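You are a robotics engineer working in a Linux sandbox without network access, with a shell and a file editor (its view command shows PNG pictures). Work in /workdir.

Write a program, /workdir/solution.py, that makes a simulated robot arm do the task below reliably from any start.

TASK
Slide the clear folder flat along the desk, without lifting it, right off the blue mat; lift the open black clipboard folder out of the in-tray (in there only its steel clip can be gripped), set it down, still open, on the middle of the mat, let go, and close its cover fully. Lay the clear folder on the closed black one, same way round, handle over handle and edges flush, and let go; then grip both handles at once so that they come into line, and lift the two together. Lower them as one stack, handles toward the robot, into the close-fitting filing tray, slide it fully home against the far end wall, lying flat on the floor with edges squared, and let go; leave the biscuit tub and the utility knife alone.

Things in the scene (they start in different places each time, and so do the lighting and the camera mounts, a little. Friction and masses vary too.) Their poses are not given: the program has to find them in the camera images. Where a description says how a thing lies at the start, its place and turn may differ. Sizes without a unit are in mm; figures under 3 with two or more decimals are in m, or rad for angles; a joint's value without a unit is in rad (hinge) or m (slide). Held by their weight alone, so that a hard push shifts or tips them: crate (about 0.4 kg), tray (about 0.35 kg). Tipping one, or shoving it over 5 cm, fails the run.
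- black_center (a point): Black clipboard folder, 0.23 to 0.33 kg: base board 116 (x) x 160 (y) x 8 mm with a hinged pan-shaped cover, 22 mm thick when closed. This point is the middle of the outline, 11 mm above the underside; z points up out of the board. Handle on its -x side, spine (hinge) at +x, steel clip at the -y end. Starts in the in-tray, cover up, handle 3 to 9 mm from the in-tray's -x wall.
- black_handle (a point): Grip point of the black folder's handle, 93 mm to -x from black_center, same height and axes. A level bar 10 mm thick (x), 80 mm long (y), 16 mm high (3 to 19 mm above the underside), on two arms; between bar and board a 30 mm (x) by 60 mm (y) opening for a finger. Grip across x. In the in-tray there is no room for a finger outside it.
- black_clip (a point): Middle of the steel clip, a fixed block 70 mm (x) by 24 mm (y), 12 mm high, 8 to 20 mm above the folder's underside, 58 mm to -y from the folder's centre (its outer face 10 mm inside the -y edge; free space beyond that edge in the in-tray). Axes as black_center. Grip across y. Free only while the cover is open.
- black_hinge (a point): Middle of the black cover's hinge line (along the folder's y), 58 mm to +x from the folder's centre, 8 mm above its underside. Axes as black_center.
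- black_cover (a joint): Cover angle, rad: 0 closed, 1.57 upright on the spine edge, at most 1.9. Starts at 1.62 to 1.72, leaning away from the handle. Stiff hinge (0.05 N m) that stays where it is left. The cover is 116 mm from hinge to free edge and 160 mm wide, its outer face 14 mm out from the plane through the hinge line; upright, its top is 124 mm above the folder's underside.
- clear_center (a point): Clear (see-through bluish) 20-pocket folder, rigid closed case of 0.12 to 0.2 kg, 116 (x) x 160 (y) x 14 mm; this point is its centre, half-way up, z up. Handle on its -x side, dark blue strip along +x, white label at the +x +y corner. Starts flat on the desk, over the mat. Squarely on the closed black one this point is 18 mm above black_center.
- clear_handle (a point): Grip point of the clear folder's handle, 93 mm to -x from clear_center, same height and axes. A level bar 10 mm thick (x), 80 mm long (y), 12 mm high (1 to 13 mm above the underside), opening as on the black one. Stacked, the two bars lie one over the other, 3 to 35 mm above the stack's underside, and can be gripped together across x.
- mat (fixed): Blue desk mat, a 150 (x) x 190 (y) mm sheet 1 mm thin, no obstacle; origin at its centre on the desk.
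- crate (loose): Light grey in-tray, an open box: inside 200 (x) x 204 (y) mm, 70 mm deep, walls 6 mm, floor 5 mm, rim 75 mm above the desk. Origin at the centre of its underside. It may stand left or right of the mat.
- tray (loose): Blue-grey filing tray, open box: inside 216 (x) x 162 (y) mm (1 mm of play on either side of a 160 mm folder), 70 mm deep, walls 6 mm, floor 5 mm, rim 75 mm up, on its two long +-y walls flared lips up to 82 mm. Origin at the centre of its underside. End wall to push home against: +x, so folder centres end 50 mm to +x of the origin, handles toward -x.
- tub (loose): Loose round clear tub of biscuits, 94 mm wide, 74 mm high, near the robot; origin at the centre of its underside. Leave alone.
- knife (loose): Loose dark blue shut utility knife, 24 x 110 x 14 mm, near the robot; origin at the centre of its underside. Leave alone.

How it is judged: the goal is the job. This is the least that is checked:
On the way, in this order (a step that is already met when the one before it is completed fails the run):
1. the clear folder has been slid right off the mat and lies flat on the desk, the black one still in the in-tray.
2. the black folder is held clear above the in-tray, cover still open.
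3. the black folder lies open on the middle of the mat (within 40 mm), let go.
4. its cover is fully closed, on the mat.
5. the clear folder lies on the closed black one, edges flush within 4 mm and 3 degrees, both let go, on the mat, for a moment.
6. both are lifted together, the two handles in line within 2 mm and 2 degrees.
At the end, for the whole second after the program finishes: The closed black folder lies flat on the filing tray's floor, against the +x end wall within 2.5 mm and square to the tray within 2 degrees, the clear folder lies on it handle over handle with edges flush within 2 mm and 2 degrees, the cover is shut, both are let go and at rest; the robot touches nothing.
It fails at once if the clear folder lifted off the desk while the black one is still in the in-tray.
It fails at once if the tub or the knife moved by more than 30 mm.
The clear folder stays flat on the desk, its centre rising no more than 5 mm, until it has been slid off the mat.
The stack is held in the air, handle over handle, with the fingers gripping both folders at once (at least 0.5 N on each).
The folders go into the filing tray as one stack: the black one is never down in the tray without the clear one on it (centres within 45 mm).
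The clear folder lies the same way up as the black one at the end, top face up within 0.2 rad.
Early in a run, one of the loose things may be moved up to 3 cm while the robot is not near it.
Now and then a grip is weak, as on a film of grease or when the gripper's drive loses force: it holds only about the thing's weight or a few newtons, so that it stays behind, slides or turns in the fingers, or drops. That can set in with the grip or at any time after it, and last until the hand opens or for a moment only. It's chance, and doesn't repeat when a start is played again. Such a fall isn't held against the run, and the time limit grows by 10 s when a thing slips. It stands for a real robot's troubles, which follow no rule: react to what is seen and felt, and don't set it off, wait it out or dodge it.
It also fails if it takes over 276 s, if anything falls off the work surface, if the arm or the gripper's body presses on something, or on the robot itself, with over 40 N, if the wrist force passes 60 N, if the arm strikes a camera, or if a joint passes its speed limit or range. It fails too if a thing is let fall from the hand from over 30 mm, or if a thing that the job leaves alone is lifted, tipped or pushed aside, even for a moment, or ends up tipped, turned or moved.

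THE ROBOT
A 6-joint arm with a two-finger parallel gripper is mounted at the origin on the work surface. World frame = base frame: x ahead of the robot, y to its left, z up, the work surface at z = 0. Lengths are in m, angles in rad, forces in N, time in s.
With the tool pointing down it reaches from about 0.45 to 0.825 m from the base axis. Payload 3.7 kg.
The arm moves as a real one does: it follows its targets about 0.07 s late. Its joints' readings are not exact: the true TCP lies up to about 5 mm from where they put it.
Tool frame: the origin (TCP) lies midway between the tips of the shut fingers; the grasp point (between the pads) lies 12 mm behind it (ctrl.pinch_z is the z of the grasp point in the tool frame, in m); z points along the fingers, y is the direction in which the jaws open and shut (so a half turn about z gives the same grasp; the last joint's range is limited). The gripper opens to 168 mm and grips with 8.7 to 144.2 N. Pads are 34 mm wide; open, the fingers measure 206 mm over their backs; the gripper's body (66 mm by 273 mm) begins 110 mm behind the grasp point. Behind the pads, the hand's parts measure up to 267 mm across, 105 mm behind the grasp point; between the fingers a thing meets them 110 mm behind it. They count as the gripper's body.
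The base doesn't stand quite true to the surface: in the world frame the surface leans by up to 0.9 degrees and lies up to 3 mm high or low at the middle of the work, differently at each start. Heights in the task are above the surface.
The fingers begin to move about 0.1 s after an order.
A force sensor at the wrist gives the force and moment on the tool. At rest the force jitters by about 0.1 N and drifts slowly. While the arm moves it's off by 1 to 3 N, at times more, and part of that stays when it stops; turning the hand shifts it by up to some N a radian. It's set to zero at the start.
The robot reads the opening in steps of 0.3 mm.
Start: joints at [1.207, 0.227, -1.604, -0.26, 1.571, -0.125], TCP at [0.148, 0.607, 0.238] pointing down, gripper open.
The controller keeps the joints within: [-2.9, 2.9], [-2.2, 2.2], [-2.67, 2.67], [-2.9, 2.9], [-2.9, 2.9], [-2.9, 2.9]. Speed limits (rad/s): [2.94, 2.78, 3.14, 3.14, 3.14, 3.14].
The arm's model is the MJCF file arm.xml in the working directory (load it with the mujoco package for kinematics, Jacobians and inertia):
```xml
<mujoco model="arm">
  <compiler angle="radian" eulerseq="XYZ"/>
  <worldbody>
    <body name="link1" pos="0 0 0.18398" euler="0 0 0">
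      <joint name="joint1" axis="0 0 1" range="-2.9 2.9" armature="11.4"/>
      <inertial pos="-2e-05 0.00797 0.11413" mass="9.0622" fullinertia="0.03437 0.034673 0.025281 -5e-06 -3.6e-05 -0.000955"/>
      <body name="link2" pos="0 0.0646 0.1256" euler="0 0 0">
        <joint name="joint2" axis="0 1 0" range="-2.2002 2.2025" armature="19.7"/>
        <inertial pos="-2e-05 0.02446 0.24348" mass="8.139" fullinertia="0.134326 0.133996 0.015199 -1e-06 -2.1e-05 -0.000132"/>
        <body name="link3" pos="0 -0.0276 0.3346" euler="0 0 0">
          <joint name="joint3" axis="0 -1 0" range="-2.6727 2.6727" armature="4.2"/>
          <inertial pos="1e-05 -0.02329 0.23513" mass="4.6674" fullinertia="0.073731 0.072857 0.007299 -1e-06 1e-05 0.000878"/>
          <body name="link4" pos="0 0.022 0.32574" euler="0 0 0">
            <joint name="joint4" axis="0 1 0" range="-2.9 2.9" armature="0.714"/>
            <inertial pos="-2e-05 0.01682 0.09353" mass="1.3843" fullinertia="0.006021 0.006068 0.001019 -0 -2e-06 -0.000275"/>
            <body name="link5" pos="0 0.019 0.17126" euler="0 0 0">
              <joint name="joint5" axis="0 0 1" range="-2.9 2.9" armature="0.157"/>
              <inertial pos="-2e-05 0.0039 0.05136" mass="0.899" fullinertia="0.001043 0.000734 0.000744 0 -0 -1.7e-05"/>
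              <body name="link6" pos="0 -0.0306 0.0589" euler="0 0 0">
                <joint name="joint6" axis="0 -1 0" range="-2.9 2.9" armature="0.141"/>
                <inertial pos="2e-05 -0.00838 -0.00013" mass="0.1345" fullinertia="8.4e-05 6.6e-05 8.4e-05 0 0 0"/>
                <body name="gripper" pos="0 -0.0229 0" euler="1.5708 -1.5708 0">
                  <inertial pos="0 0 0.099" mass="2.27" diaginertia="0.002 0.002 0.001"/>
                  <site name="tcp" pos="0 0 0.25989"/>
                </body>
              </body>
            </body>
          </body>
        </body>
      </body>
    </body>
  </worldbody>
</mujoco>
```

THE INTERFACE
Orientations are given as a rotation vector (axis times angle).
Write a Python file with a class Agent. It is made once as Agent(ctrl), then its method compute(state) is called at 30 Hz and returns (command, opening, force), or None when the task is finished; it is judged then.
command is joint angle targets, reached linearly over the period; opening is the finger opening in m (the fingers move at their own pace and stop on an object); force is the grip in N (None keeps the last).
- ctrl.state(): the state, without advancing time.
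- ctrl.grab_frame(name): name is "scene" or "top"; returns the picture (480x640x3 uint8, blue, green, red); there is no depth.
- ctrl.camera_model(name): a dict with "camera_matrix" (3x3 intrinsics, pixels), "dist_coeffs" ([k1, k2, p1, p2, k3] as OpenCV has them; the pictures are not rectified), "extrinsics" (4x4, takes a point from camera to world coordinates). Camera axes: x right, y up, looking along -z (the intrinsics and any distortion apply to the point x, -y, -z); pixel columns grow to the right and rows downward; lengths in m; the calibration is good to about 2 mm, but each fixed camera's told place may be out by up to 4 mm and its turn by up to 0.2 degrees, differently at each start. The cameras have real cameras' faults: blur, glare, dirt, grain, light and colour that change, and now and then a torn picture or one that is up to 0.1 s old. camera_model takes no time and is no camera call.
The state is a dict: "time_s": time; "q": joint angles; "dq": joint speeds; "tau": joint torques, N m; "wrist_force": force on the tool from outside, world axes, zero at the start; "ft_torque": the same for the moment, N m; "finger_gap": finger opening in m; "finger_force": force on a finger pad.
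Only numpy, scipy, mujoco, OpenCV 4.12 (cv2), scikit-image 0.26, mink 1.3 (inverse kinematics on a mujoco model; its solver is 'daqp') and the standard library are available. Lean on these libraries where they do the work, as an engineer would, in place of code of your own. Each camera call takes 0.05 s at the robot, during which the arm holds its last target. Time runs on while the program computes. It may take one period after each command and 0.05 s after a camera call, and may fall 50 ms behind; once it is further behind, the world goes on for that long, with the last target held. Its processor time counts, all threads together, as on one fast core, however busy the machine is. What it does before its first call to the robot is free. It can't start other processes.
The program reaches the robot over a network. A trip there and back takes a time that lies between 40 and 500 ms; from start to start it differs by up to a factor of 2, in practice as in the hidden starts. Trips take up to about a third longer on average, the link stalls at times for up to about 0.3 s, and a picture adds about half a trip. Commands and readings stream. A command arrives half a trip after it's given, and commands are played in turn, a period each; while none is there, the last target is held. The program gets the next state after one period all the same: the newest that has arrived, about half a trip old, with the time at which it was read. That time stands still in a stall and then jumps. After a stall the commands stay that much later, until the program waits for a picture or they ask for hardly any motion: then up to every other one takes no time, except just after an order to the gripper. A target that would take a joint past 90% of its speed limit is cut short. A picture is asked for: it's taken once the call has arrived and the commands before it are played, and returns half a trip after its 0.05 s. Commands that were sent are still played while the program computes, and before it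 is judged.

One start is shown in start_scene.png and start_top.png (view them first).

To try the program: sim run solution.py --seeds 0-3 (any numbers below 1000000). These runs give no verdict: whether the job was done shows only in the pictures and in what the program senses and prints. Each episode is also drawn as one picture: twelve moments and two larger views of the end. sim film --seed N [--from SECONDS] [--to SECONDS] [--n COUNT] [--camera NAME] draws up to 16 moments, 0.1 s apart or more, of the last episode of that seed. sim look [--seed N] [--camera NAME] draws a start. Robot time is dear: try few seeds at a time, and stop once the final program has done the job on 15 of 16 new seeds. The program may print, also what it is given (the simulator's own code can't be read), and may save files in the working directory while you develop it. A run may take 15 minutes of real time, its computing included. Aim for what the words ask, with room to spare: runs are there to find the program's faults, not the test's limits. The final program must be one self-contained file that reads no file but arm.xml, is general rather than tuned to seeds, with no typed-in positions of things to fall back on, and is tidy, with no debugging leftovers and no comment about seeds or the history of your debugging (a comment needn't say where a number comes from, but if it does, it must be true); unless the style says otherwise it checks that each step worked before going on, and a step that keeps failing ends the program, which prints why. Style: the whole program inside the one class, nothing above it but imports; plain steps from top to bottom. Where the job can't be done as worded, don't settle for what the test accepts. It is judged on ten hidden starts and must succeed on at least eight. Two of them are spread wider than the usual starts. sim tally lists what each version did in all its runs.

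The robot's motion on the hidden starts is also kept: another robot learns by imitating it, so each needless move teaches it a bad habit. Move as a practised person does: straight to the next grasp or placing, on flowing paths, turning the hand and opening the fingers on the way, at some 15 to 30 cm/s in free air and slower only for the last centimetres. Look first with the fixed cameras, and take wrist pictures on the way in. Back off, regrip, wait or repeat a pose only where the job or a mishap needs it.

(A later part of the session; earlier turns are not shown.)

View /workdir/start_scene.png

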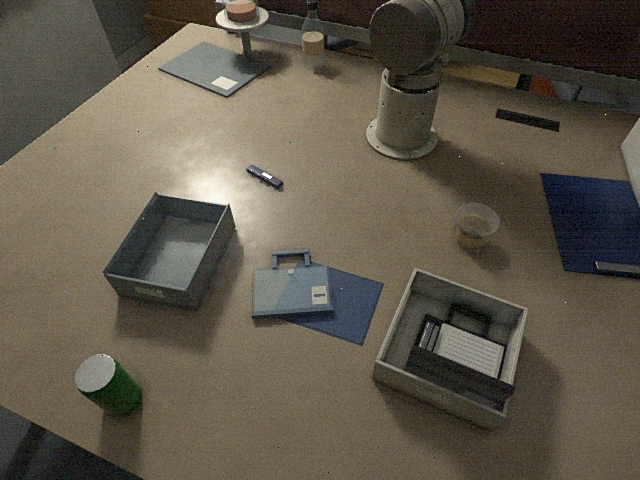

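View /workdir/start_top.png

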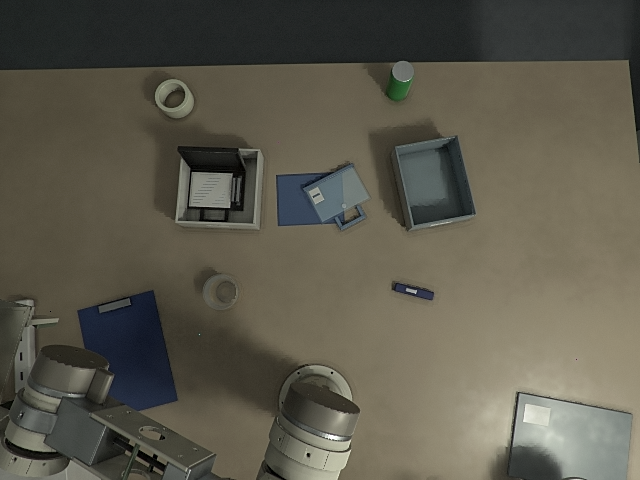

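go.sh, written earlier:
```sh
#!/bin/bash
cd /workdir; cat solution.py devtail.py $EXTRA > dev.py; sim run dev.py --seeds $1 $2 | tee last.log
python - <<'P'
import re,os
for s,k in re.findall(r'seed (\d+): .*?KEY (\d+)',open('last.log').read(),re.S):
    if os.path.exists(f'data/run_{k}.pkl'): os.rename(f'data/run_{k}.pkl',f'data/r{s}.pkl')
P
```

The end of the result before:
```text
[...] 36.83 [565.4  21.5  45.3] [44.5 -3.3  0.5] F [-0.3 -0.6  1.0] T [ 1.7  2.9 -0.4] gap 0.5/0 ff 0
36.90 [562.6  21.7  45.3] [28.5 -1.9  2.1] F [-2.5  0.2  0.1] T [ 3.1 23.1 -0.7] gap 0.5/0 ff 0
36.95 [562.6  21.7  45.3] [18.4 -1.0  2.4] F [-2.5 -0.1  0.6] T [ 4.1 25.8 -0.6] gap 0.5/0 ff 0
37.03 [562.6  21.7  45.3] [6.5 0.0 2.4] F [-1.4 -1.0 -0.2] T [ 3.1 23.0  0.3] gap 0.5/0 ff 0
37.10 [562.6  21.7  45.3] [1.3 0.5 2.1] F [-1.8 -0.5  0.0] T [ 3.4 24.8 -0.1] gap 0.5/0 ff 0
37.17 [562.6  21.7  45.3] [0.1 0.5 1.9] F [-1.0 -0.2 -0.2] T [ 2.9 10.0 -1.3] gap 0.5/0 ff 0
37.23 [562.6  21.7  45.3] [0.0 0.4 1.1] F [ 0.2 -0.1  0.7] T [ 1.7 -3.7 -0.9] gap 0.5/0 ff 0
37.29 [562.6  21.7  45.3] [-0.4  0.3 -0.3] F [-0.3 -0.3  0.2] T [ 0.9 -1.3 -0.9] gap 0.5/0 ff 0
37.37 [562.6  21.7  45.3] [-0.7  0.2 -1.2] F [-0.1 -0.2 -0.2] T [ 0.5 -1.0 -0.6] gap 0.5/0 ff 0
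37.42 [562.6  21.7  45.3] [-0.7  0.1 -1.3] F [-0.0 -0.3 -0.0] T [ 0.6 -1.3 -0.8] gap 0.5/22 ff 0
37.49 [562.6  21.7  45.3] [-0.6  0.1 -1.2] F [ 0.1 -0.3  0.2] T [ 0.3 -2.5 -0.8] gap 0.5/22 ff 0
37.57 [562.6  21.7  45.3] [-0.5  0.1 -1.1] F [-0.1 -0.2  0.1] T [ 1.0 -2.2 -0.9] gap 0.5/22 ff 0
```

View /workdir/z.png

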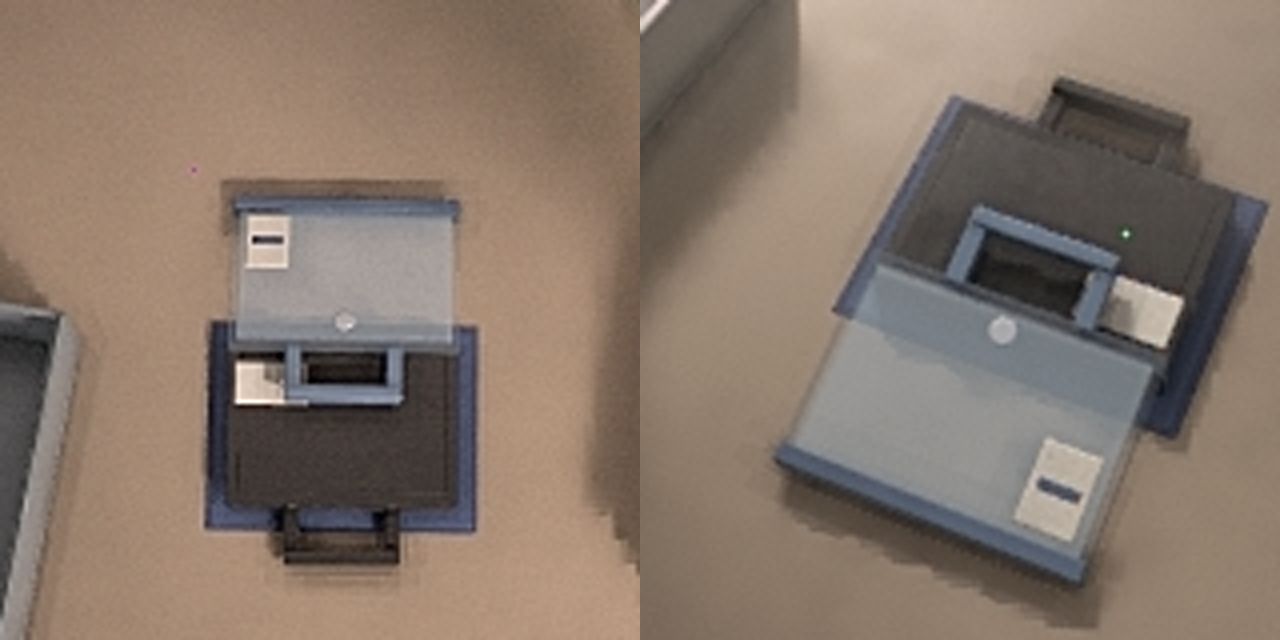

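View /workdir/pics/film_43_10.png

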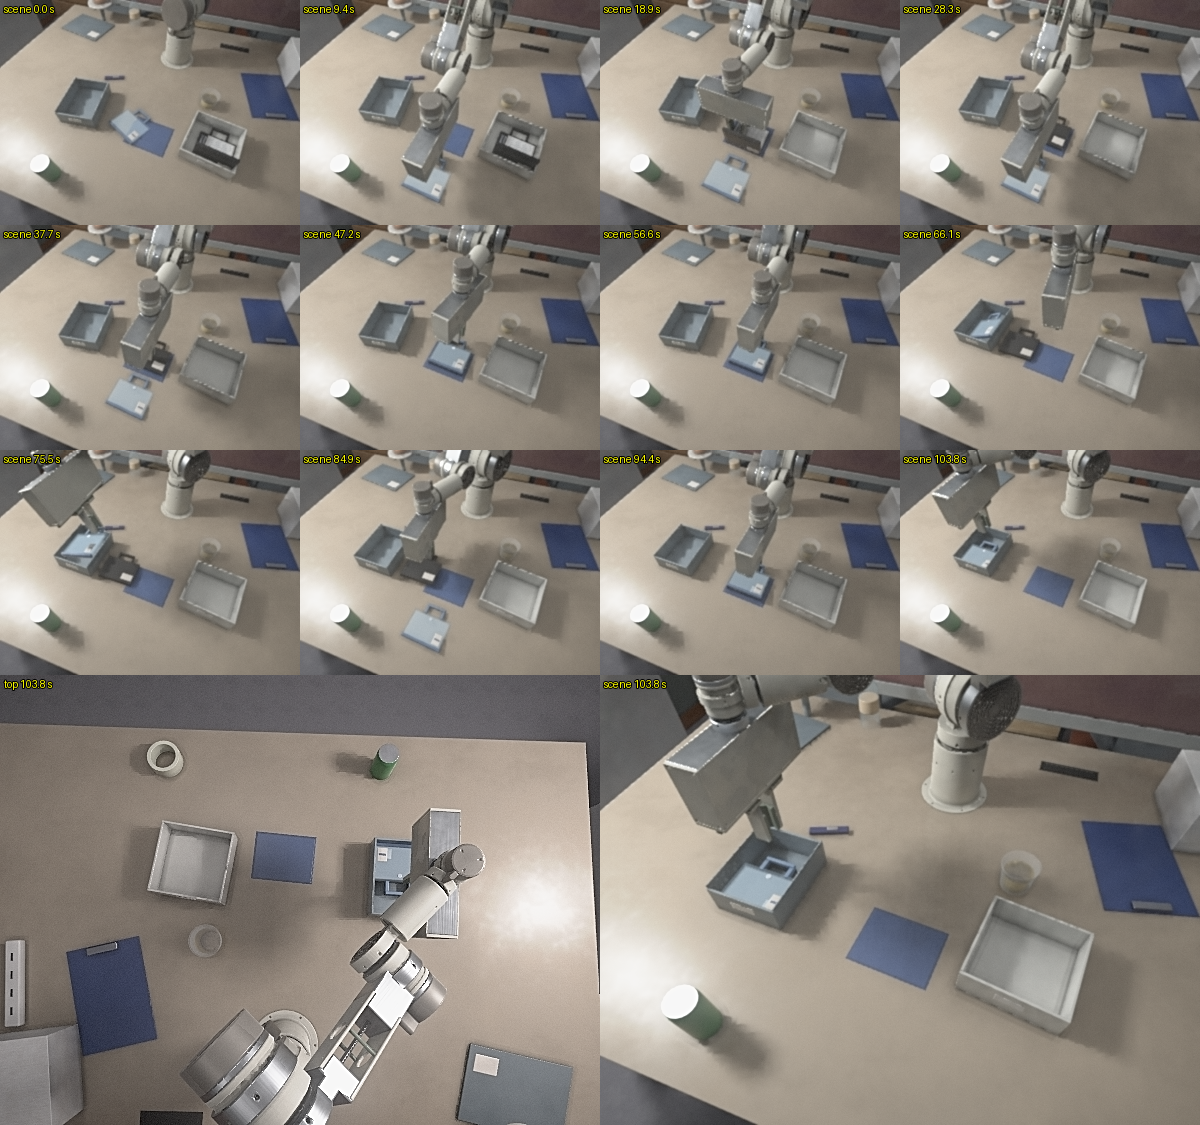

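```bash
cd /workdir && cat -n solution.py
```

```bash
cd /workdir && cat devtail.py off.py go.sh mkinj.py; sim tally
```

```text
     1	import cv2
     2	import mink
     3	import mujoco
     4	import numpy as np
     5	from scipy.spatial.transform import Rotation
     6	from scipy.stats import qmc
     7	
     8	
     9	class Agent:
    10	    """Clears the mat, stacks the two folders on it and files the stack in the tray.
    11	
    12	    One Gaussian estimate holds the cameras' errors, the desk's lean, the joints' offsets and the things' poses.
    13	    It is fed by edge models fitted to both pictures and by what the fingers feel. A pose is (x, y, z, roll, pitch,
    14	    yaw) over the desk; a thing's origin is the middle of its underside, the hand's is the TCP, with z up.
    15	    """
    16	
    17	    DT = 1 / 30
    18	    ATTEMPTS = 4
    19	    FAST, BRISK, SLOW, GENTLE = 0.28, 0.2, 0.04, 0.015      # m/s
    20	    HANDLE, CLIP = -0.093, -0.058                           # a folder's handle along x, the clip along y
    21	    BLACK_HEIGHT, FLOOR = 0.022, 0.005                      # the shut black folder, the floor of a tray
    22	    BAR_OPENING, CLIP_OPENING = 0.022, 0.048
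    23	    PARKED = 0.215                                          # where the clear folder waits, along the mat's x
    24	
    25	    # Layout of the estimate. Each camera's error takes six of the first twelve entries.
    26	    THINGS = ("crate", "tray", "mat", "clear", "black")
    27	    DESK, JOINTS, COVER, SIZE = slice(12, 15), slice(15, 21), 21, 52
    28	    SLOT = {name: slice(22 + 6 * i, 28 + 6 * i) for i, name in enumerate(THINGS)}
    29	    LYING = (0.005, 0.005, 1e-4, 1e-3, 1e-3, 0.04)          # standard deviations of a pose
    30	    LEANING = (0.005, 0.005, 0.005, 0.05, 0.05, 0.04)
    31	
    32	    # What the cameras see, as rectangles in mm: x0, x1, y0, y1, z, inside brighter (1), darker (-1) or either (0),
    33	    # and the sides that show ("x" is the one at x0, "X" the one at x1).
    34	    EDGES = {
    35	        "crate": [(-106, 106, -108, 108, 75, 0, "xXyY"), (-100, 100, -102, 102, 75, -1, "xXyY")],
    36	        "tray": [(-114, 114, -87, 87, 75, 0, "xX"), (-108, 108, -87, 87, 75, 0, "xX"),
    37	                 (-114, 114, -87, 87, 82, 0, "yY")],
    38	        "mat": [(-75, 75, -95, 95, 1, 0, "xXyY")],
    39	        "clear": [(47, 58, -80, 80, 14, 0, "xXyY"), (0, 42, 40, 70, 14, 0, "xyY"), (-53, 47, -75, 75, 13, 1, "yY"),
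    40	                  (-98, -58, -40, 40, 13, 0, "xyY"), (-88, -58, -30, 30, 13, -1, "xyY")],
    41	        "black": [(-51, 50.5, -42.5, 76, 9, 1, "xXyY"),
    42	                  (-98, -58, -40, 40, 19, -1, "xyY"), (-88, -58, -30, 30, 19, 1, "xyY")],
    43	        "cover": [(-58, 58, -80, 80, 22, 0, "xXyY"), (12, 43, 23.8, 74.7, 22, 1, "xXyY")],
    44	        "hand": [(-30.5, 30.5, -130.5, 130.5, 261, -1, "xXyY"), (-33, 33, -136.5, 136.5, 261, 1, "yY"),
    45	                 (-33, 33, -136.5, 136.5, 131, 0, "xXyY")],
    46	    }
    47	    # What blocks the view, as boxes in mm: x0, x1, y0, y1, z0, z1.
    48	    SOLIDS = {
    49	        "crate": [(-106, -100, -108, 108, 0, 75), (100, 106, -108, 108, 0, 75),
    50	                  (-106, 106, -108, -102, 0, 75), (-106, 106, 102, 108, 0, 75)],
    51	        "tray": [(-114, -108, -87, 87, 0, 75), (108, 114, -87, 87, 0, 75),
    52	                 (-114, 114, -87, -81, 0, 80), (-114, 114, 81, 87, 0, 80)],
    53	        "clear": [(-58, 58, -80, 80, 0, 13)],
    54	        "black": [(-58, 58, -80, 80, 0, 8)],
    55	        "cover": [(-58, 58, -80, 80, 8, 22)],
    56	        "hand": [(-33, 33, -136.5, 136.5, 131, 261), (-20, 20, -36, 36, 0, 131), (-42, 42, -42, 42, 261, 385)],
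    57	    }
    58	    LINKS = {"link2": (-60, 60, -40, 100, -60, 400), "link3": (-55, 55, -90, 30, -60, 380),
    59	             "link4": (-45, 45, -45, 60, -45, 171), "link5": (-45, 45, -45, 45, 0, 100)}
    60	
    61	    class Mishap(Exception):
    62	        """A step did not work; it is worth another try."""
    63	
    64	    class Failure(Exception):
    65	        """The job cannot be finished."""
    66	
    67	    def __init__(self, ctrl):
    68	        self.ctrl = ctrl
    69	        spec = mujoco.MjSpec.from_file("arm.xml")
    70	        self.arm = mink.Configuration(spec.compile())
    71	        self.reach = mink.FrameTask("tcp", "site", position_cost=1.0, orientation_cost=0.05)
    72	        self.limits = [mink.ConfigurationLimit(self.arm.model, min_distance_from_limits=0.02)]
    73	
    74	        bodies = [(spec.body(name), [box]) for name, box in self.LINKS.items()]
    75	        bodies += [(spec.worldbody.add_body(name=name, mocap=True), boxes) for name, boxes in self.SOLIDS.items()]
    76	        for body, boxes in bodies:
    77	            for box in np.reshape(boxes, (-1, 3, 2)) / 1000:
    78	                body.add_geom(type=mujoco.mjtGeom.mjGEOM_BOX, pos=box.mean(1), size=np.ptp(box, axis=1) / 2 - 0.0005)
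    79	        self.model = spec.compile()
    80	        self.data = mujoco.MjData(self.model)
    81	        self.marks = {name: self.sample(edges, 0.012) for name, edges in self.EDGES.items()}
    82	        self.scatter = 2 * qmc.Sobol(6, seed=0).random_base2(18) - 1
    83	        self.random = np.random.default_rng(0)
    84	
    85	        self.cameras = []
    86	        for name in ("top", "scene"):
    87	            told = ctrl.camera_model(name)
    88	            K, lens = np.array(told["camera_matrix"]), np.array(told["dist_coeffs"])
    89	            self.cameras.append({"name": name, "K": K, "mount": np.array(told["extrinsics"]) @ np.diag([1, -1, -1, 1]),
    90	                                 "maps": cv2.initUndistortRectifyMap(K, lens, None, K, (640, 480), cv2.CV_32FC1)})
    91	
    92	        self.x = np.zeros(self.SIZE)
    93	        self.x[self.COVER] = 1.67
    94	        camera, desk, joints = [0.003] * 3 + [0.002] * 3, [0.002, 0.008, 0.008], [0.002] * 6
    95	        self.P = np.diag(np.r_[camera, camera, desk, joints, 0.04, [0.01] * 30] ** 2)
    96	        self.hand_seen = False
    97	
    98	        self.q = self.state = None
    99	        self.opening, self.force = 0.168, 20.0
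   100	        self.tare = 0.0             # vertical wrist force of the empty hand
   101	        self.load = None            # while a thing is carried: its name, the grasp on it and the fingers' gap
   102	        self.trouble = None         # the hand's pose at the last mishap
   103	        self.plan = self.job()
   104	
   105	    def compute(self, state):
   106	        self.state = state
   107	        try:
   108	            next(self.plan)
   109	        except StopIteration:
   110	            return None
   111	        except self.Failure as why:
   112	            print(f"Stopped: {why}")
   113	            return None
   114	        return self.q.copy(), self.opening, self.force
   115	
   116	    def note(self, *a):
   117	        pass
   118	
   119	    # ------------------------------------------------------------------ the job
   120	
   121	    def job(self):
   122	        self.q = np.array(self.state["q"])
   123	        self.survey()
   124	        yield from self.attempt(self.slide_clear_off_mat, "clear")
   125	        yield from self.attempt(self.carry_black_to_mat, "black")
   126	        yield from self.attempt(self.close_cover, "black")
   127	        yield from self.attempt(self.lay_clear_on_black, "clear")
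   128	        yield from self.attempt(self.file_stack, "clear")
   129	
   130	    def attempt(self, step, folder):
   131	        """Runs a step; after a mishap, frees the hand, finds the folder again and starts the step anew."""
   132	        title = step.__name__.replace("_", " ")
   133	        for tries in range(self.ATTEMPTS):
   134	            try:
   135	                if tries:
   136	                    yield from self.free_hand()
   137	                    yield from self.find_again(folder)
   138	                return (yield from step(again=tries > 0))
   139	            except self.Mishap as why:
   140	                print(f"{title}: {why}")
   141	                self.trouble = self.here(self.state["q"])
   142	        raise self.Failure(f"'{title}' failed {self.ATTEMPTS} times")
   143	
   144	    def survey(self):
   145	        """Finds everything from the start pose: first the two boxes, which also line the cameras up."""
   146	        for _ in range(self.ATTEMPTS):
   147	            before = self.x.copy(), self.P.copy()
   148	            self.snap()
   149	            for name in ("crate", "tray"):
   150	                self.find(name, np.array([0.55, 0, 0, 0, 0, 0]), (0.2, 0.55, 0, 0, 0, 0.55))
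   151	            quality = self.fit("crate", "tray", leeway=6)
   152	            self.find("black", self.on("crate", 0.004, 0.015, self.FLOOR), (0.015, 0.03, 0, 0, 0, 0.1))
   153	            self.find("mat", (self.pose("crate") + self.pose("tray")) / 2, (0.15, 0.14, 0, 0, 0, 0.6))
   154	            self.find("clear", self.pose("mat"), (0.14, 0.16, 0, 0, 0, 1.3))
   155	            if self.convincing(quality | self.fit("mat", "clear", "black")):
   156	                return
   157	            self.x, self.P = before
   158	        raise self.Failure("the things on the desk cannot be made out")
   159	
   160	    def slide_clear_off_mat(self, again):
   161	        grasp = (self.HANDLE, 0, 0.005, self.jaw_turn("clear", "mat"))
   162	        yield from self.move(*self.route(self.raised(self.on("clear", *grasp), 0.03), self.BAR_OPENING))
   163	        yield from self.look("clear")
   164	        yield from self.move((self.raised(self.on("clear", *grasp), 0.022), 0.1),
   165	                             *self.descent(self.on("clear", *grasp), 0.014))
   166	        yield from self.grip(0.010, 10)
   167	
   168	        # Making for the mat's middle line early keeps the folder's corners away from the boxes.
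   169	        start, end = self.within("mat", self.here()), self.PARKED + self.HANDLE
   170	        yield from self.move((self.on("mat", (start[0] + end) / 2, 0.2 * start[1], *grasp[2:]), 0.15),
   171	                             (self.on("mat", end, 0, *grasp[2:]), 0.15))
   172	        self.expect("clear", self.on("mat", self.PARKED, 0, 0))
   173	        yield from self.release(self.BAR_OPENING)
   174	        yield from self.look("clear", "crate", "black", "tray")
   175	        parked = self.within("mat", self.pose("clear"))
   176	        self.require(parked[0] > 0.19 and abs(parked[5]) < 0.2, "the clear folder is not right off the mat")
   177	        self.feel(lambda: self.within("clear", self.here(self.q_seen))[0], self.HANDLE, 0.0007)
   178	
   179	    def carry_black_to_mat(self, again):
   180	        if self.x[self.COVER] < 1.4:
   181	            raise self.Failure("the black folder's cover has fallen over its clip")
   182	        if again and self.on_mat(0.02):
   183	            return
   184	        yield from self.reach_for(self.on("black", 0, self.CLIP, 0.0105), self.CLIP_OPENING)
   185	        self.require((yield from self.press(0.007)), "the fingers did not find the board beside the clip")
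   186	        self.feel(lambda: self.within("black", self.here())[2], 0.008, 0.0003)
   187	        grasp = (0, self.CLIP, 0.0087, 0)
   188	        self.command(self.on("black", *grasp))
   189	        yield from self.grip(0.024, 80)
   190	        yield from self.carry("black", grasp, self.pose("mat"))
   191	        yield from self.release(self.CLIP_OPENING)
   192	        yield from self.look("black", "clear")
   193	        self.require(self.on_mat(0.025), "the black folder is not on the middle of the mat")
   194	
   195	    def close_cover(self, again):
   196	        """A push on the upright cover would only shove the folder along, so the fingers first swing it by its edge."""
   197	        turn, start, pinch_until, gap = self.jaw_turn("black", "tray"), self.x[self.COVER], 1.05, 0.032
   198	
   199	        def on_cover(angle, radius, lean, inward):
   200	            c, s = np.cos(angle), np.sin(angle)
   201	            face = [0.058 - radius * c + 0.014 * s, 0, 0.008 + radius * s + 0.014 * c, 0, -lean, 0]
   202	            return self.compose(self.pose("black"), face, [-inward, 0, 0, 0, 0, turn])
   203	
   204	        def pinching(angle, radius=0.101):
   205	            return on_cover(angle, radius, np.pi / 2 - angle, 0.007)
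   206	
   207	        def pushing(angle):
   208	            return on_cover(angle, 0.1, (np.pi / 2 - pinch_until) * angle / pinch_until, gap / 2)
   209	
   210	        if start > pinch_until + 0.1:
   211	            yield from self.move(*self.route(pinching(start, 0.14), 0.04), (pinching(start, 0.1), 0.08))
   212	            yield from self.grip(0.014, 15)
   213	            legs = [(pinching(angle), 0.07) for angle in np.linspace(start, pinch_until + 0.1, 7)[1:]]
   214	            legs.append((pinching(pinch_until), 0.05, gap))
   215	            start = pinch_until - 0.15
   216	        else:
   217	            legs = self.route(pushing(start + 0.2), gap)
   218	        legs += [(pushing(angle), 0.09) for angle in np.linspace(max(start, 0.2), 0.15, 6)]
   219	        yield from self.move(*legs, (self.raised(pushing(0), 0.002), 0.025))
   220	        self.require((yield from self.press(0.004)), "the finger did not come down on the shut cover")
   221	        self.expect_cover(0, 0.02)
   222	        yield from self.look("black")
   223	        self.require(self.x[self.COVER] < 0.1, "the cover is not shut")
   224	        if not self.on_mat(0.035):
   225	            yield from self.bring("black", self.pose("mat"))
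   226	            yield from self.look("black")
   227	
   228	    def lay_clear_on_black(self, again):
   229	        yield from self.bring("clear", self.on("black", 0, 0, self.BLACK_HEIGHT))
   230	        yield from self.look("clear", "tray")
   231	        self.require(self.stacked(0.004), "the clear folder does not lie flush on the black one")
   232	        if again or abs(self.within("black", self.pose("clear"))[1]) > 0.0015:
   233	            yield from self.square_stack()
   234	
   235	    def square_stack(self):
   236	        """Squeezes the ends of both handles, which brings the folders' long edges into line."""
   237	        yield from self.reach_for(self.on("black", self.HANDLE + 0.003, 0, 0.007), 0.104)
   238	        yield from self.grip(0.080, 20)
   239	        yield from self.release(0.104)
   240	        self.expect("clear", self.on("black", self.within("black", self.pose("clear"))[0], 0, self.BLACK_HEIGHT))
   241	
   242	    def file_stack(self, again):
   243	        if again:
   244	            yield from self.restack()
   245	        grasp = (self.HANDLE, self.within("black", self.pose("clear"))[1] / 2, 0.006, self.jaw_turn("black", "tray"))
   246	
   247	        def in_tray(x, z):
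   248	            return self.on("tray", x + grasp[0], 0, z + grasp[2], grasp[3])
   249	
   250	        take = self.on("black", *grasp)
   251	        if np.any(np.abs(self.relative(take, self.here())[[0, 1, 5]]) > (0.004, 0.004, 0.1)):
< truncated lines 252-595 >
...   def camera(self, x, i):
   596	        return self.cameras[i]["mount"] @ self.matrix(x[6 * i:6 * i + 6])
   597	
   598	    def project(self, x, i, points):
   599	        rays = self.moved(np.linalg.inv(self.camera(x, i)), points) @ self.cameras[i]["K"].T
   600	        return rays[:, :2] / rays[:, 2:]
   601	
   602	    def points(self, x, names, ahead=0.0):
   603	        """The things' edge marks in the world, or the points a little ahead of them along the edges."""
   604	        return np.vstack([self.moved(self.placed(x, name), self.marks[name][:, :3] + ahead * self.marks[name][:, 3:6])
   605	                          for name in names])
   606	
   607	    # ------------------------------------------------------------------ the estimate
   608	
   609	    def expect(self, name, pose, sigma=LYING):
   610	        """Forgets what was known of a thing's pose in favour of this one."""
   611	        slot = self.SLOT[name]
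   612	        self.x[slot] = pose
   613	        self.P[slot, :] = self.P[:, slot] = 0
   614	        self.P[slot, slot] = np.diag(np.square(sigma))
   615	
   616	    def expect_cover(self, angle, sigma):
   617	        self.x[self.COVER] = angle
   618	        self.P[self.COVER, :] = self.P[:, self.COVER] = 0
   619	        self.P[self.COVER, self.COVER] = sigma ** 2
   620	
   621	    def feel(self, measure, value, sigma):
   622	        """Takes in a distance known from contact; measure() is what the estimate makes of it."""
   623	        x, predicted, slope = self.x, measure(), np.zeros(self.SIZE)
   624	        for i, nudge in enumerate(1e-6 * np.eye(self.SIZE)):
   625	            self.x = x + nudge
   626	            slope[i] = (measure() - predicted) / 1e-6
   627	        self.note("feel", (predicted - value) * 1000)
   628	        gain = self.P @ slope / (slope @ self.P @ slope + sigma ** 2)
   629	        surprise = value - predicted
   630	        self.x = x + gain * surprise * (abs(surprise) < 0.005)
   631	        self.P = self.P - np.outer(gain, slope @ self.P)
   632	
   633	    def look(self, *names):
   634	        """Checks the hand against the cameras and finds the things near where they are believed to be."""
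   635	        yield from self.hold(0.1)
   636	        for _ in range(2):
   637	            self.snap()
   638	            before = self.x.copy(), self.P.copy()
   639	            self.P[self.JOINTS, self.JOINTS] += np.eye(6) * 0.0005 ** 2
   640	            quality = self.fit("hand", leeway=1.5 if self.hand_seen else 6)
   641	            for name in names:
   642	                self.find(name, self.pose(name), (0.04, 0.04, 0, 0, 0, 0.25), trusted=True)
   643	            self.expect_cover(self.x[self.COVER], 0.03)
   644	            if self.convincing(quality | self.fit(*names)):
   645	                self.hand_seen = True
   646	                return
   647	            self.x, self.P = before
   648	        raise self.Mishap(f"not seen where expected: {', '.join(names)}")
   649	
   650	    @staticmethod
   651	    def convincing(quality):
   652	        return all(share > (0.25 if name == "hand" else 0.42) for name, share in quality.items())
   653	
   654	    # ------------------------------------------------------------------ vision
   655	
   656	    @staticmethod
   657	    def sample(edges, spacing):
   658	        """Marks along the edges, as rows of position, direction and contrast."""
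   659	        rows = []
   660	        for x0, x1, y0, y1, z, contrast, sides in edges:
   661	            corners = np.array([[x0, y0, z], [x1, y0, z], [x1, y1, z], [x0, y1, z]]) / 1000
   662	            for side, a, b in zip("yXYx", corners, np.roll(corners, -1, 0)):
   663	                length = np.linalg.norm(b - a)
   664	                if side in sides:
   665	                    shares = np.linspace(0, 1, round(length / spacing) + 2)[1:-1]
   666	                    rows += [[*(a + (b - a) * share), *((b - a) / length), contrast] for share in shares]
   667	        return np.array(rows)
   668	
   669	    def snap(self):
   670	        frames = [self.ctrl.grab_frame(camera["name"]) for camera in self.cameras]
   671	        self.state = self.ctrl.state()
   672	        self.q_seen = np.array(self.state["q"])
   673	        straight = [cv2.remap(frame, *camera["maps"], cv2.INTER_CUBIC) for frame, camera in zip(frames, self.cameras)]
   674	        self.images = [cv2.GaussianBlur(np.sqrt(image.astype(np.float32)), (0, 0), 0.5) for image in straight]
   675	        self.fields = [self.edge_fields(i) for i in range(2)]
   676	
   677	    def arrange(self):
   678	        """Puts the boxes that block the view where the estimate has them."""
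   679	        for name in self.SOLIDS:
   680	            T, i = self.placed(self.x, name), self.model.body(name).mocapid[0]
   681	            self.data.mocap_pos[i] = T[:3, 3]
   682	            mujoco.mju_mat2Quat(self.data.mocap_quat[i], T[:3, :3].ravel())
   683	        self.hand(self.x, self.q_seen)
   684	
   685	    def edge_fields(self, i):
   686	        """A picture's edge direction (as a doubled angle) and brightness slope, coarse and fine, less the robot."""
   687	        image = cv2.GaussianBlur(self.images[i], (0, 0), 0.6)
   688	        dx, dy = cv2.Sobel(image, -1, 1, 0, scale=1 / 8), cv2.Sobel(image, -1, 0, 1, scale=1 / 8)
   689	        xx, xy, yy, x, y = (cv2.transform(a, np.full((1, 3), 1 / 3)) for a in (dx * dx, dx * dy, dy * dy, dx, dy))
   690	        power = xx + yy + 10 * np.median((xx + yy)[::4, ::4]) + 0.02
   691	        field = cv2.merge([(xx - yy) / power, 2 * xy / power, x / np.sqrt(power), y / np.sqrt(power)])
   692	        self.arrange()
   693	        signs = np.mgrid[-1:2:2, -1:2:2, -1:2:2].reshape(3, -1).T
   694	        for g in range(self.model.ngeom):
   695	            if self.model.body(self.model.geom_bodyid[g]).name in ("hand", *self.LINKS):
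   696	                box = self.data.geom(g)
   697	                corners = box.xpos + signs * (self.model.geom_size[g] + 0.004) @ box.xmat.reshape(3, 3).T
   698	                cv2.fillConvexPoly(field, cv2.convexHull(self.project(self.x, i, corners).astype(np.int32)), 0)
   699	        return cv2.GaussianBlur(field, (0, 0), 1.8), field
   700	
   701	    def outline(self, name, spacing):
   702	        """A thing's marks; the black folder's take in its cover, and leave out the paper when that hides it."""
   703	        if name != "black":
   704	            return self.sample(self.EDGES[name], spacing)
   705	        board = self.EDGES["black"][int(self.x[self.COVER] < 0.8):]
   706	        return np.vstack([self.sample(board, spacing), self.cover_marks(spacing)])
   707	
   708	    def cover_marks(self, spacing):
   709	        T, marks = self.hinge(self.x), self.sample(self.EDGES["cover"], spacing)
   710	        return np.c_[self.moved(T, marks[:, :3]), marks[:, 3:6] @ T[:3, :3].T, marks[:, 6]]
   711	
   712	    def score(self, marks, poses, fine):
   713	        """How well the marks, put at each of the poses, lie on edges in the two pictures."""
   714	        frames = np.concatenate([Rotation.from_euler("xyz", poses[:, 3:]).as_matrix(), poses[:, :3, None]], 2)
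   715	        ends = np.vstack([marks[:, :3], marks[:, :3] + 0.005 * marks[:, 3:6]])
   716	        ends = np.c_[ends, np.ones(len(ends))].T.astype(np.float32)
   717	        total = 0
   718	        for i, camera in enumerate(self.cameras):
   719	            view = camera["K"] @ (np.linalg.inv(self.camera(self.x, i)) @ self.desk(self.x))[:3]
   720	            views = view[:, :3] @ frames
   721	            views[:, :, 3] += view[:, 3]
   722	            u, v, depth = (views[:, k].astype(np.float32) @ ends for k in range(3))
   723	            (u, u_ahead), (v, v_ahead) = np.hsplit(u / depth, 2), np.hsplit(v / depth, 2)
   724	            nx, ny = v_ahead - v, u - u_ahead
   725	            norm = nx * nx + ny * ny + 1e-9
   726	            field = cv2.remap(self.fields[i][fine], u.copy(), v.copy(), cv2.INTER_LINEAR)
   727	            match = (field[..., 0] * (nx * nx - ny * ny) + field[..., 1] * 2 * nx * ny) / norm
   728	            if fine:
   729	                signed = marks[:, 6] * (field[..., 2] * nx + field[..., 3] * ny) / np.sqrt(norm)
   730	                match = np.where(marks[:, 6] == 0, match, signed)
   731	            total += match.mean(1) / 2
   732	        return total
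   733	
   734	    def find(self, name, centre, spread, trusted=False):
   735	        """Expects a thing at its best match within centre +- spread: an even scatter of poses is scored and the best
   736	        are refined. A trusted centre yields only to a clearly better match."""
   737	        spread, cell = np.array(spread), np.array([0.005, 0.005, 0.005, 0.06, 0.06, 0.045])
   738	        count = int(np.clip(2 * np.maximum(spread / cell, 1).prod(), 500, len(self.scatter)))
   739	        poses, marks = centre + spread * self.scatter[:count], self.outline(name, 0.03)
   740	        if spread[3:5].any():               # a leaning folder rests on its lowest edge
   741	            roll, pitch = np.sin(poses[:, 3:5]).T
   742	            poses[:, 2] += 0.08 * np.abs(roll) + np.maximum(0.058 * pitch, -0.098 * pitch)
   743	            spread = cell
   744	        scores = np.concatenate([self.score(marks, part, False) for part in np.array_split(poses, count // 500)])
   745	        poses, marks = np.vstack([centre, poses[np.argsort(-scores)[:19]]]), self.outline(name, 0.012)
   746	        for scale, fine in ((0.6, False), (0.4, True), (0.25, True), (0.15, True), (0.08, True)):
   747	            jitter = self.random.normal(size=(len(poses), 24, 6)) * np.minimum(cell, spread) * scale
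   748	            jitter[:, 0] = 0
   749	            jitter[0] *= 0.3 if trusted else 1
   750	            tried = poses[:, None] + jitter
   751	            scores = self.score(marks, tried.reshape(-1, 6), fine).reshape(len(poses), -1)
   752	            poses, scores = tried[np.arange(len(poses)), scores.argmax(1)], scores.max(1)
   753	        self.note("search", name, scores[0], scores.max(), (poses[scores.argmax()] - centre) * 1000)
   754	        best = 0 if trusted and scores[0] > 0.87 * scores.max() else scores.argmax()
   755	        self.expect(name, poses[best])
   756	        return scores[best]
   757	
   758	    def visible(self, points):
   759	        self.arrange()
   760	        seen, geom = [], np.zeros(1, np.int32)
   761	        for i in range(2):
   762	            eye = self.camera(self.x, i)[:3, 3].copy()
   763	            hit = np.array([mujoco.mj_ray(self.model, self.data, eye, p - eye, None, 1, -1, geom) for p in points])
   764	            in_frame = (np.abs(self.project(self.x, i, points) - [320, 240]) < [310, 230]).all(1)
   765	            seen.append(((hit < 0) | (hit > 0.999)) & in_frame)
   766	        return np.concatenate(seen)
   767	
   768	    def fit(self, *names, leeway=0):
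   769	        """Pulls the whole estimate onto the edges found beside the things' marks, which may lie up to leeway pixels
   770	        off. Returns for each thing the share of its visible marks that end up on an edge."""
   771	        parts = [(part, k) for k, name in enumerate(names) for part in (("black", "cover") if name == "black" else (name,))]
   772	        owner = np.tile(np.concatenate([[k] * len(self.marks[part]) for part, k in parts]), 2)
   773	        parts = [part for part, _ in parts]
   774	        contrast = np.tile(np.concatenate([self.marks[part][:, 6] for part in parts]), 2)[:, None]
   775	        seen = self.visible(self.points(self.x, parts))
   776	
   777	        def pixels(x, ahead=0.0):
   778	            points = self.points(x, parts, ahead)
   779	            return np.vstack([self.project(x, i, points) for i in range(2)])
   780	
   781	        uv = pixels(self.x)
   782	        along = pixels(self.x, 0.001) - uv
   783	        along /= np.linalg.norm(along, axis=1, keepdims=True)
   784	        inward = along[:, ::-1] * [1, -1]
   785	        J = np.stack([((pixels(self.x + nudge) - uv) * inward).sum(1) / 1e-5 for nudge in 1e-5 * np.eye(self.SIZE)], 1)
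   786	
   787	        # Edge strength on a short line across each mark.
   788	        step, rows = 0.25, np.arange(len(uv))
   789	        across = np.arange(-9, 9.01, step)
   790	        grid = uv[:, None, None] + across[:, None, None] * inward[:, None, None] + np.c_[-2:3] * along[:, None, None]
   791	        grids = np.split(grid.reshape(len(uv), -1, 2).astype(np.float32), 2)
   792	        profile = np.vstack([cv2.remap(image, g, None, cv2.INTER_CUBIC) for image, g in zip(self.images, grids)])
   793	        profile = cv2.GaussianBlur(profile.reshape(len(uv), len(across), 5, 3).mean(2), (9, 1), 1.2)
   794	        slope = np.gradient(profile, step, axis=1)
   795	        edge = np.where(contrast == 0, np.sqrt((slope ** 2).mean(2)), np.maximum(0, contrast * slope.mean(2)))
   796	        edge *= seen[:, None]
   797	        peaks = edge * (edge > np.roll(edge, 1, 1)) * (edge >= np.roll(edge, -1, 1))
   798	
   799	        # Each thing starts from the shift in each picture that most of its marks vote for.
   800	        shifts = np.mgrid[-leeway:leeway + 0.1:0.5, -leeway:leeway + 0.1:0.5].reshape(2, -1)
   801	        votes = (edge / (edge + 1.5))[rows[:, None], np.rint((inward @ shifts - across[0]) / step).astype(int)]
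   802	        offset, group = np.zeros(len(uv)), 2 * owner + (rows >= len(uv) // 2)
   803	        for members in (group == g for g in np.unique(group)):
   804	            tally = votes[members].sum(0) * (1 - 0.004 * (shifts ** 2).sum(0))
   805	            offset[members] = inward[members] @ shifts[:, tally.argmax()]
   806	
   807	        # Robust least squares, matching ever more narrowly.
   808	        prior = np.linalg.inv(self.P)
   809	        for width in (1.0, 1.0, 0.8, 0.7, 0.6, 0.6, 0.5, 0.5):
   810	            k = 1 + (peaks * np.exp(-0.5 * ((across - offset[:, None]) / (1.5 * width)) ** 2))[:, 1:-1].argmax(1)
   811	            left, strength, right = (edge[rows, k + j] for j in (-1, 0, 1))
   812	            found = across[k] + step * np.clip((right - left) / np.maximum(4 * strength - 2 * (left + right), 1e-6), -1, 1)
   813	            weight = strength ** 2 / (strength ** 2 + 0.7 ** 2) / (1 + ((found - offset) / width) ** 2) ** 2 / 0.6 ** 2
   814	            information = prior + J.T @ (J * weight[:, None])
   815	            change = np.linalg.solve(information, J.T @ (weight * found))
   816	            offset = J @ change
   817	        self.x, self.P = self.x + change, np.linalg.inv(information)
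   818	        good = (np.abs(found - offset) < 0.7) & (strength > np.maximum(0.2, 2 * np.median(edge, axis=1)))
   819	        quality = {name: good[owner == k].sum() / max(10, seen[owner == k].sum()) for k, name in enumerate(names)}
   820	        self.note("fit", locals())
   821	        return quality
```

```text

import pickle as _p, time as _t
_Base = Agent
class Agent(_Base):
    def __init__(s, ctrl):
        s.L=[]; s.F=[]; s.N=[]; s.raw={}
        class C:
            def camera_model(_, n): return ctrl.camera_model(n)
            def state(_): return ctrl.state()
            def grab_frame(_, n):
                s.raw[n]=ctrl.grab_frame(n); return s.raw[n]
        super().__init__(C())
        s.cams={n:ctrl.camera_model(n) for n in ('top','scene')}
        s.key='%05d'%(abs(int(s.cams['top']['extrinsics'][0][3]*1e7))%100000)
        np.set_printoptions(precision=1,suppress=True,linewidth=200)
        print('KEY',s.key)
    def note(s,*a):
        t=s.state['time_s']
        if a[0]=='fit':
            l=a[1]
            s.F.append(dict(t=t,raw=dict(s.raw),q=s.q_seen,x=s.x.copy(),x0=s.x-l['change'],P0=np.linalg.inv(l['prior']),names=l['names'],uv=l['uv']+l['inward']*l['offset'][:,None],good=l['good'],seen=l['seen'],res=l['found']-l['offset'],group=l['owner'],b=l['strength']))
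            h0=np.linalg.inv(s.desk(s.F[-1]['x0']))@s.hand(s.F[-1]['x0'],s.q_seen)
            if l['names']!=('hand',) or l['quality']['hand']<.5 or l['leeway']>2: print('%.1f fit#%d'%(t,len(s.F)-1),' '.join('%s %.2f'%kv+(' '+str((l['change'][s.SLOT[kv[0]]]*1000)[[0,1,5]]) if kv[0] in s.SLOT else '') for kv in l['quality'].items()),'dhand',(s.here(s.q_seen)[:3]-h0[:3,3])*1000,'cover %.3f'%s.x[21])
        else:
            s.N.append((t,len(s.L),a))
            if a[0] not in('move','creep','released','search','none'): print('%.1f'%t,*a)
    def compute(s,st):
        try: o=super().compute(st)
        except Exception:
            import traceback; print(traceback.format_exc()); o=None
        if st['time_s']>getattr(s,'TMAX',110): o=None
        if o is not None: s.L.append(dict(st,cmd=o[0],op=o[1],frc=o[2],h=s.here(),m=s.here(st['q'])))
        if o is None or len(s.F)!=getattr(s,'nf',0) or (np.linalg.norm(st['wrist_force'])>25):
            s.nf=len(s.F); _p.dump(dict(L=s.L,F=s.F,N=s.N,cams=s.cams),open(f'/workdir/data/run_{s.key}.pkl','wb'))
        return o
from util import *
import importlib,solution,time
np.set_printoptions(precision=1,suppress=True,linewidth=200)
class C:
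    def __init__(s,cams): s.cams=cams
    def camera_model(s,n): return s.cams[n]
    def grab_frame(s,n): return s.fr[n]
    def state(s): return dict(q=s.q)
class A(solution.Agent):
    verbose=False
    def note(s,*a):
        if a[0]=='fit': s.last=a[1]
        elif s.verbose: print(*a)
    def view(self, name, i, z, xs, ys):
        X, Y = np.meshgrid(xs, ys, indexing='ij'); T = self.placed(self.x, name)
        p = np.c_[X.ravel(), Y.ravel(), 0 * X.ravel() + z] /1000 @ T[:3, :3].T + T[:3, 3]
        return (cv2.remap(self.images[i], self.project(self.x, i, p).reshape(*X.shape, 2).astype(np.float32), None, cv2.INTER_CUBIC)**2).clip(0,255)
def run(s): return pickle.load(open(f'/workdir/data/r{s}.pkl','rb'))
def at(D,k,before=True):
    f=D['F'][k]; c=C(D['cams']); a=A(c); c.fr=f['raw']; c.q=f['q']; a.q=f['q']
    a.x=(f['x0'] if before else f['x']).copy(); a.P=f['P0'].copy(); a.snap(); return a
#!/bin/bash
cd /workdir; cat solution.py devtail.py $EXTRA > dev.py; sim run dev.py --seeds $1 $2 | tee last.log
python - <<'P'
import re,os
for s,k in re.findall(r'seed (\d+): .*?KEY (\d+)',open('last.log').read(),re.S):
    if os.path.exists(f'data/run_{k}.pkl'): os.rename(f'data/run_{k}.pkl',f'data/r{s}.pkl')
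P
import re,sys
t=open('cap.log').read(); K=dict(re.findall(r'seed (\d+):.*?KEY (\d+)',t,re.S)+[('0','78485'),('1','73843')])
m={K[a.split(':')[0]]:a.split(':')[1] for a in sys.argv[1:]}
open('inj.py','w').write('''
_B2=Agent
class Agent(_B2):
    TMAX=150
    def compute(s,st):
        o=super().compute(st)
        if o is None: return o
        sc=%r.get(s.key); h=s.here(); n=s.load and s.load[0]
        if not hasattr(s,'inj') and n:
            fr=lambda a,b:(h[1]-s.pose(a)[1]+(.058 if n=='black' else 0))/(s.pose(b)[1]-s.pose(a)[1])
            hit={'A':lambda:n=='black' and h[2]>.07,'B':lambda:n=='black' and fr('crate','mat')>.35,'C':lambda:n=='black' and fr('crate','mat')>.8,
                 'D':lambda:n=='clear' and h[0]<s.pose('mat')[0]+.03,'E':lambda:n=='stack' and h[2]>.06,'F':lambda:n=='stack' and fr('mat','tray')>.6,
                 'G':lambda:n=='stack' and fr('mat','tray')>.98 and h[2]<.101,'H':lambda:n=='stack','I':lambda:n=='stack' and fr('mat','tray')>.98 and h[2]<.06}[sc[0]]()
            if hit: s.inj=1; s.it=st['time_s']; print('%%.1f INJECT'%%s.it,sc,h*1000)
        if getattr(s,'inj',0)==1:
            if o[1]>0: s.inj=2
            elif sc[-1]=='o' and st['time_s']-s.it<.35: return o[0],s.load[2]+.004 if s.load else 0,8.7
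            else: return o[0],o[1],8.7
        return o
'''%m)
version 1, cap.py: 2 runs, on seeds 0-1; peak wrist force 0 N, highest fall 0 mm, largest shift of a thing to be left alone 0 mm
version 2, cap.py: 22 runs, on seeds 2-23; peak wrist force 0 N, highest fall 0 mm, largest shift of a thing to be left alone 0 mm
version 3, probe.py: 1 runs, on seeds 0; peak wrist force 34 N, highest fall 0 mm, largest shift of a thing to be left alone 0 mm
version 4, dev.py: 1 runs, on seeds 0; peak wrist force 51 N, highest fall 5 mm, largest shift of a thing to be left alone 0 mm
version 5, dev.py: 2 runs, on seeds 0-1; peak wrist force 62 N, highest fall 12 mm, largest shift of a thing to be left alone 0 mm
version 6, dev.py: 3 runs, on seeds 0-2; peak wrist force 25 N, highest fall 5 mm, largest shift of a thing to be left alone 0 mm
version 7, dev.py: 6 runs, on seeds 3-8; peak wrist force 24 N, highest fall 3 mm, largest shift of a thing to be left alone 0 mm
version 8, dev.py: 2 runs, on seeds 3-4; peak wrist force 22 N, highest fall 0 mm, largest shift of a thing to be left alone 0 mm
version 9, dev.py: 4 runs, on seeds 9-12; peak wrist force 61 N, highest fall 29 mm, largest shift of a thing to be left alone 0 mm
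The program as it stands hasn't run.
```

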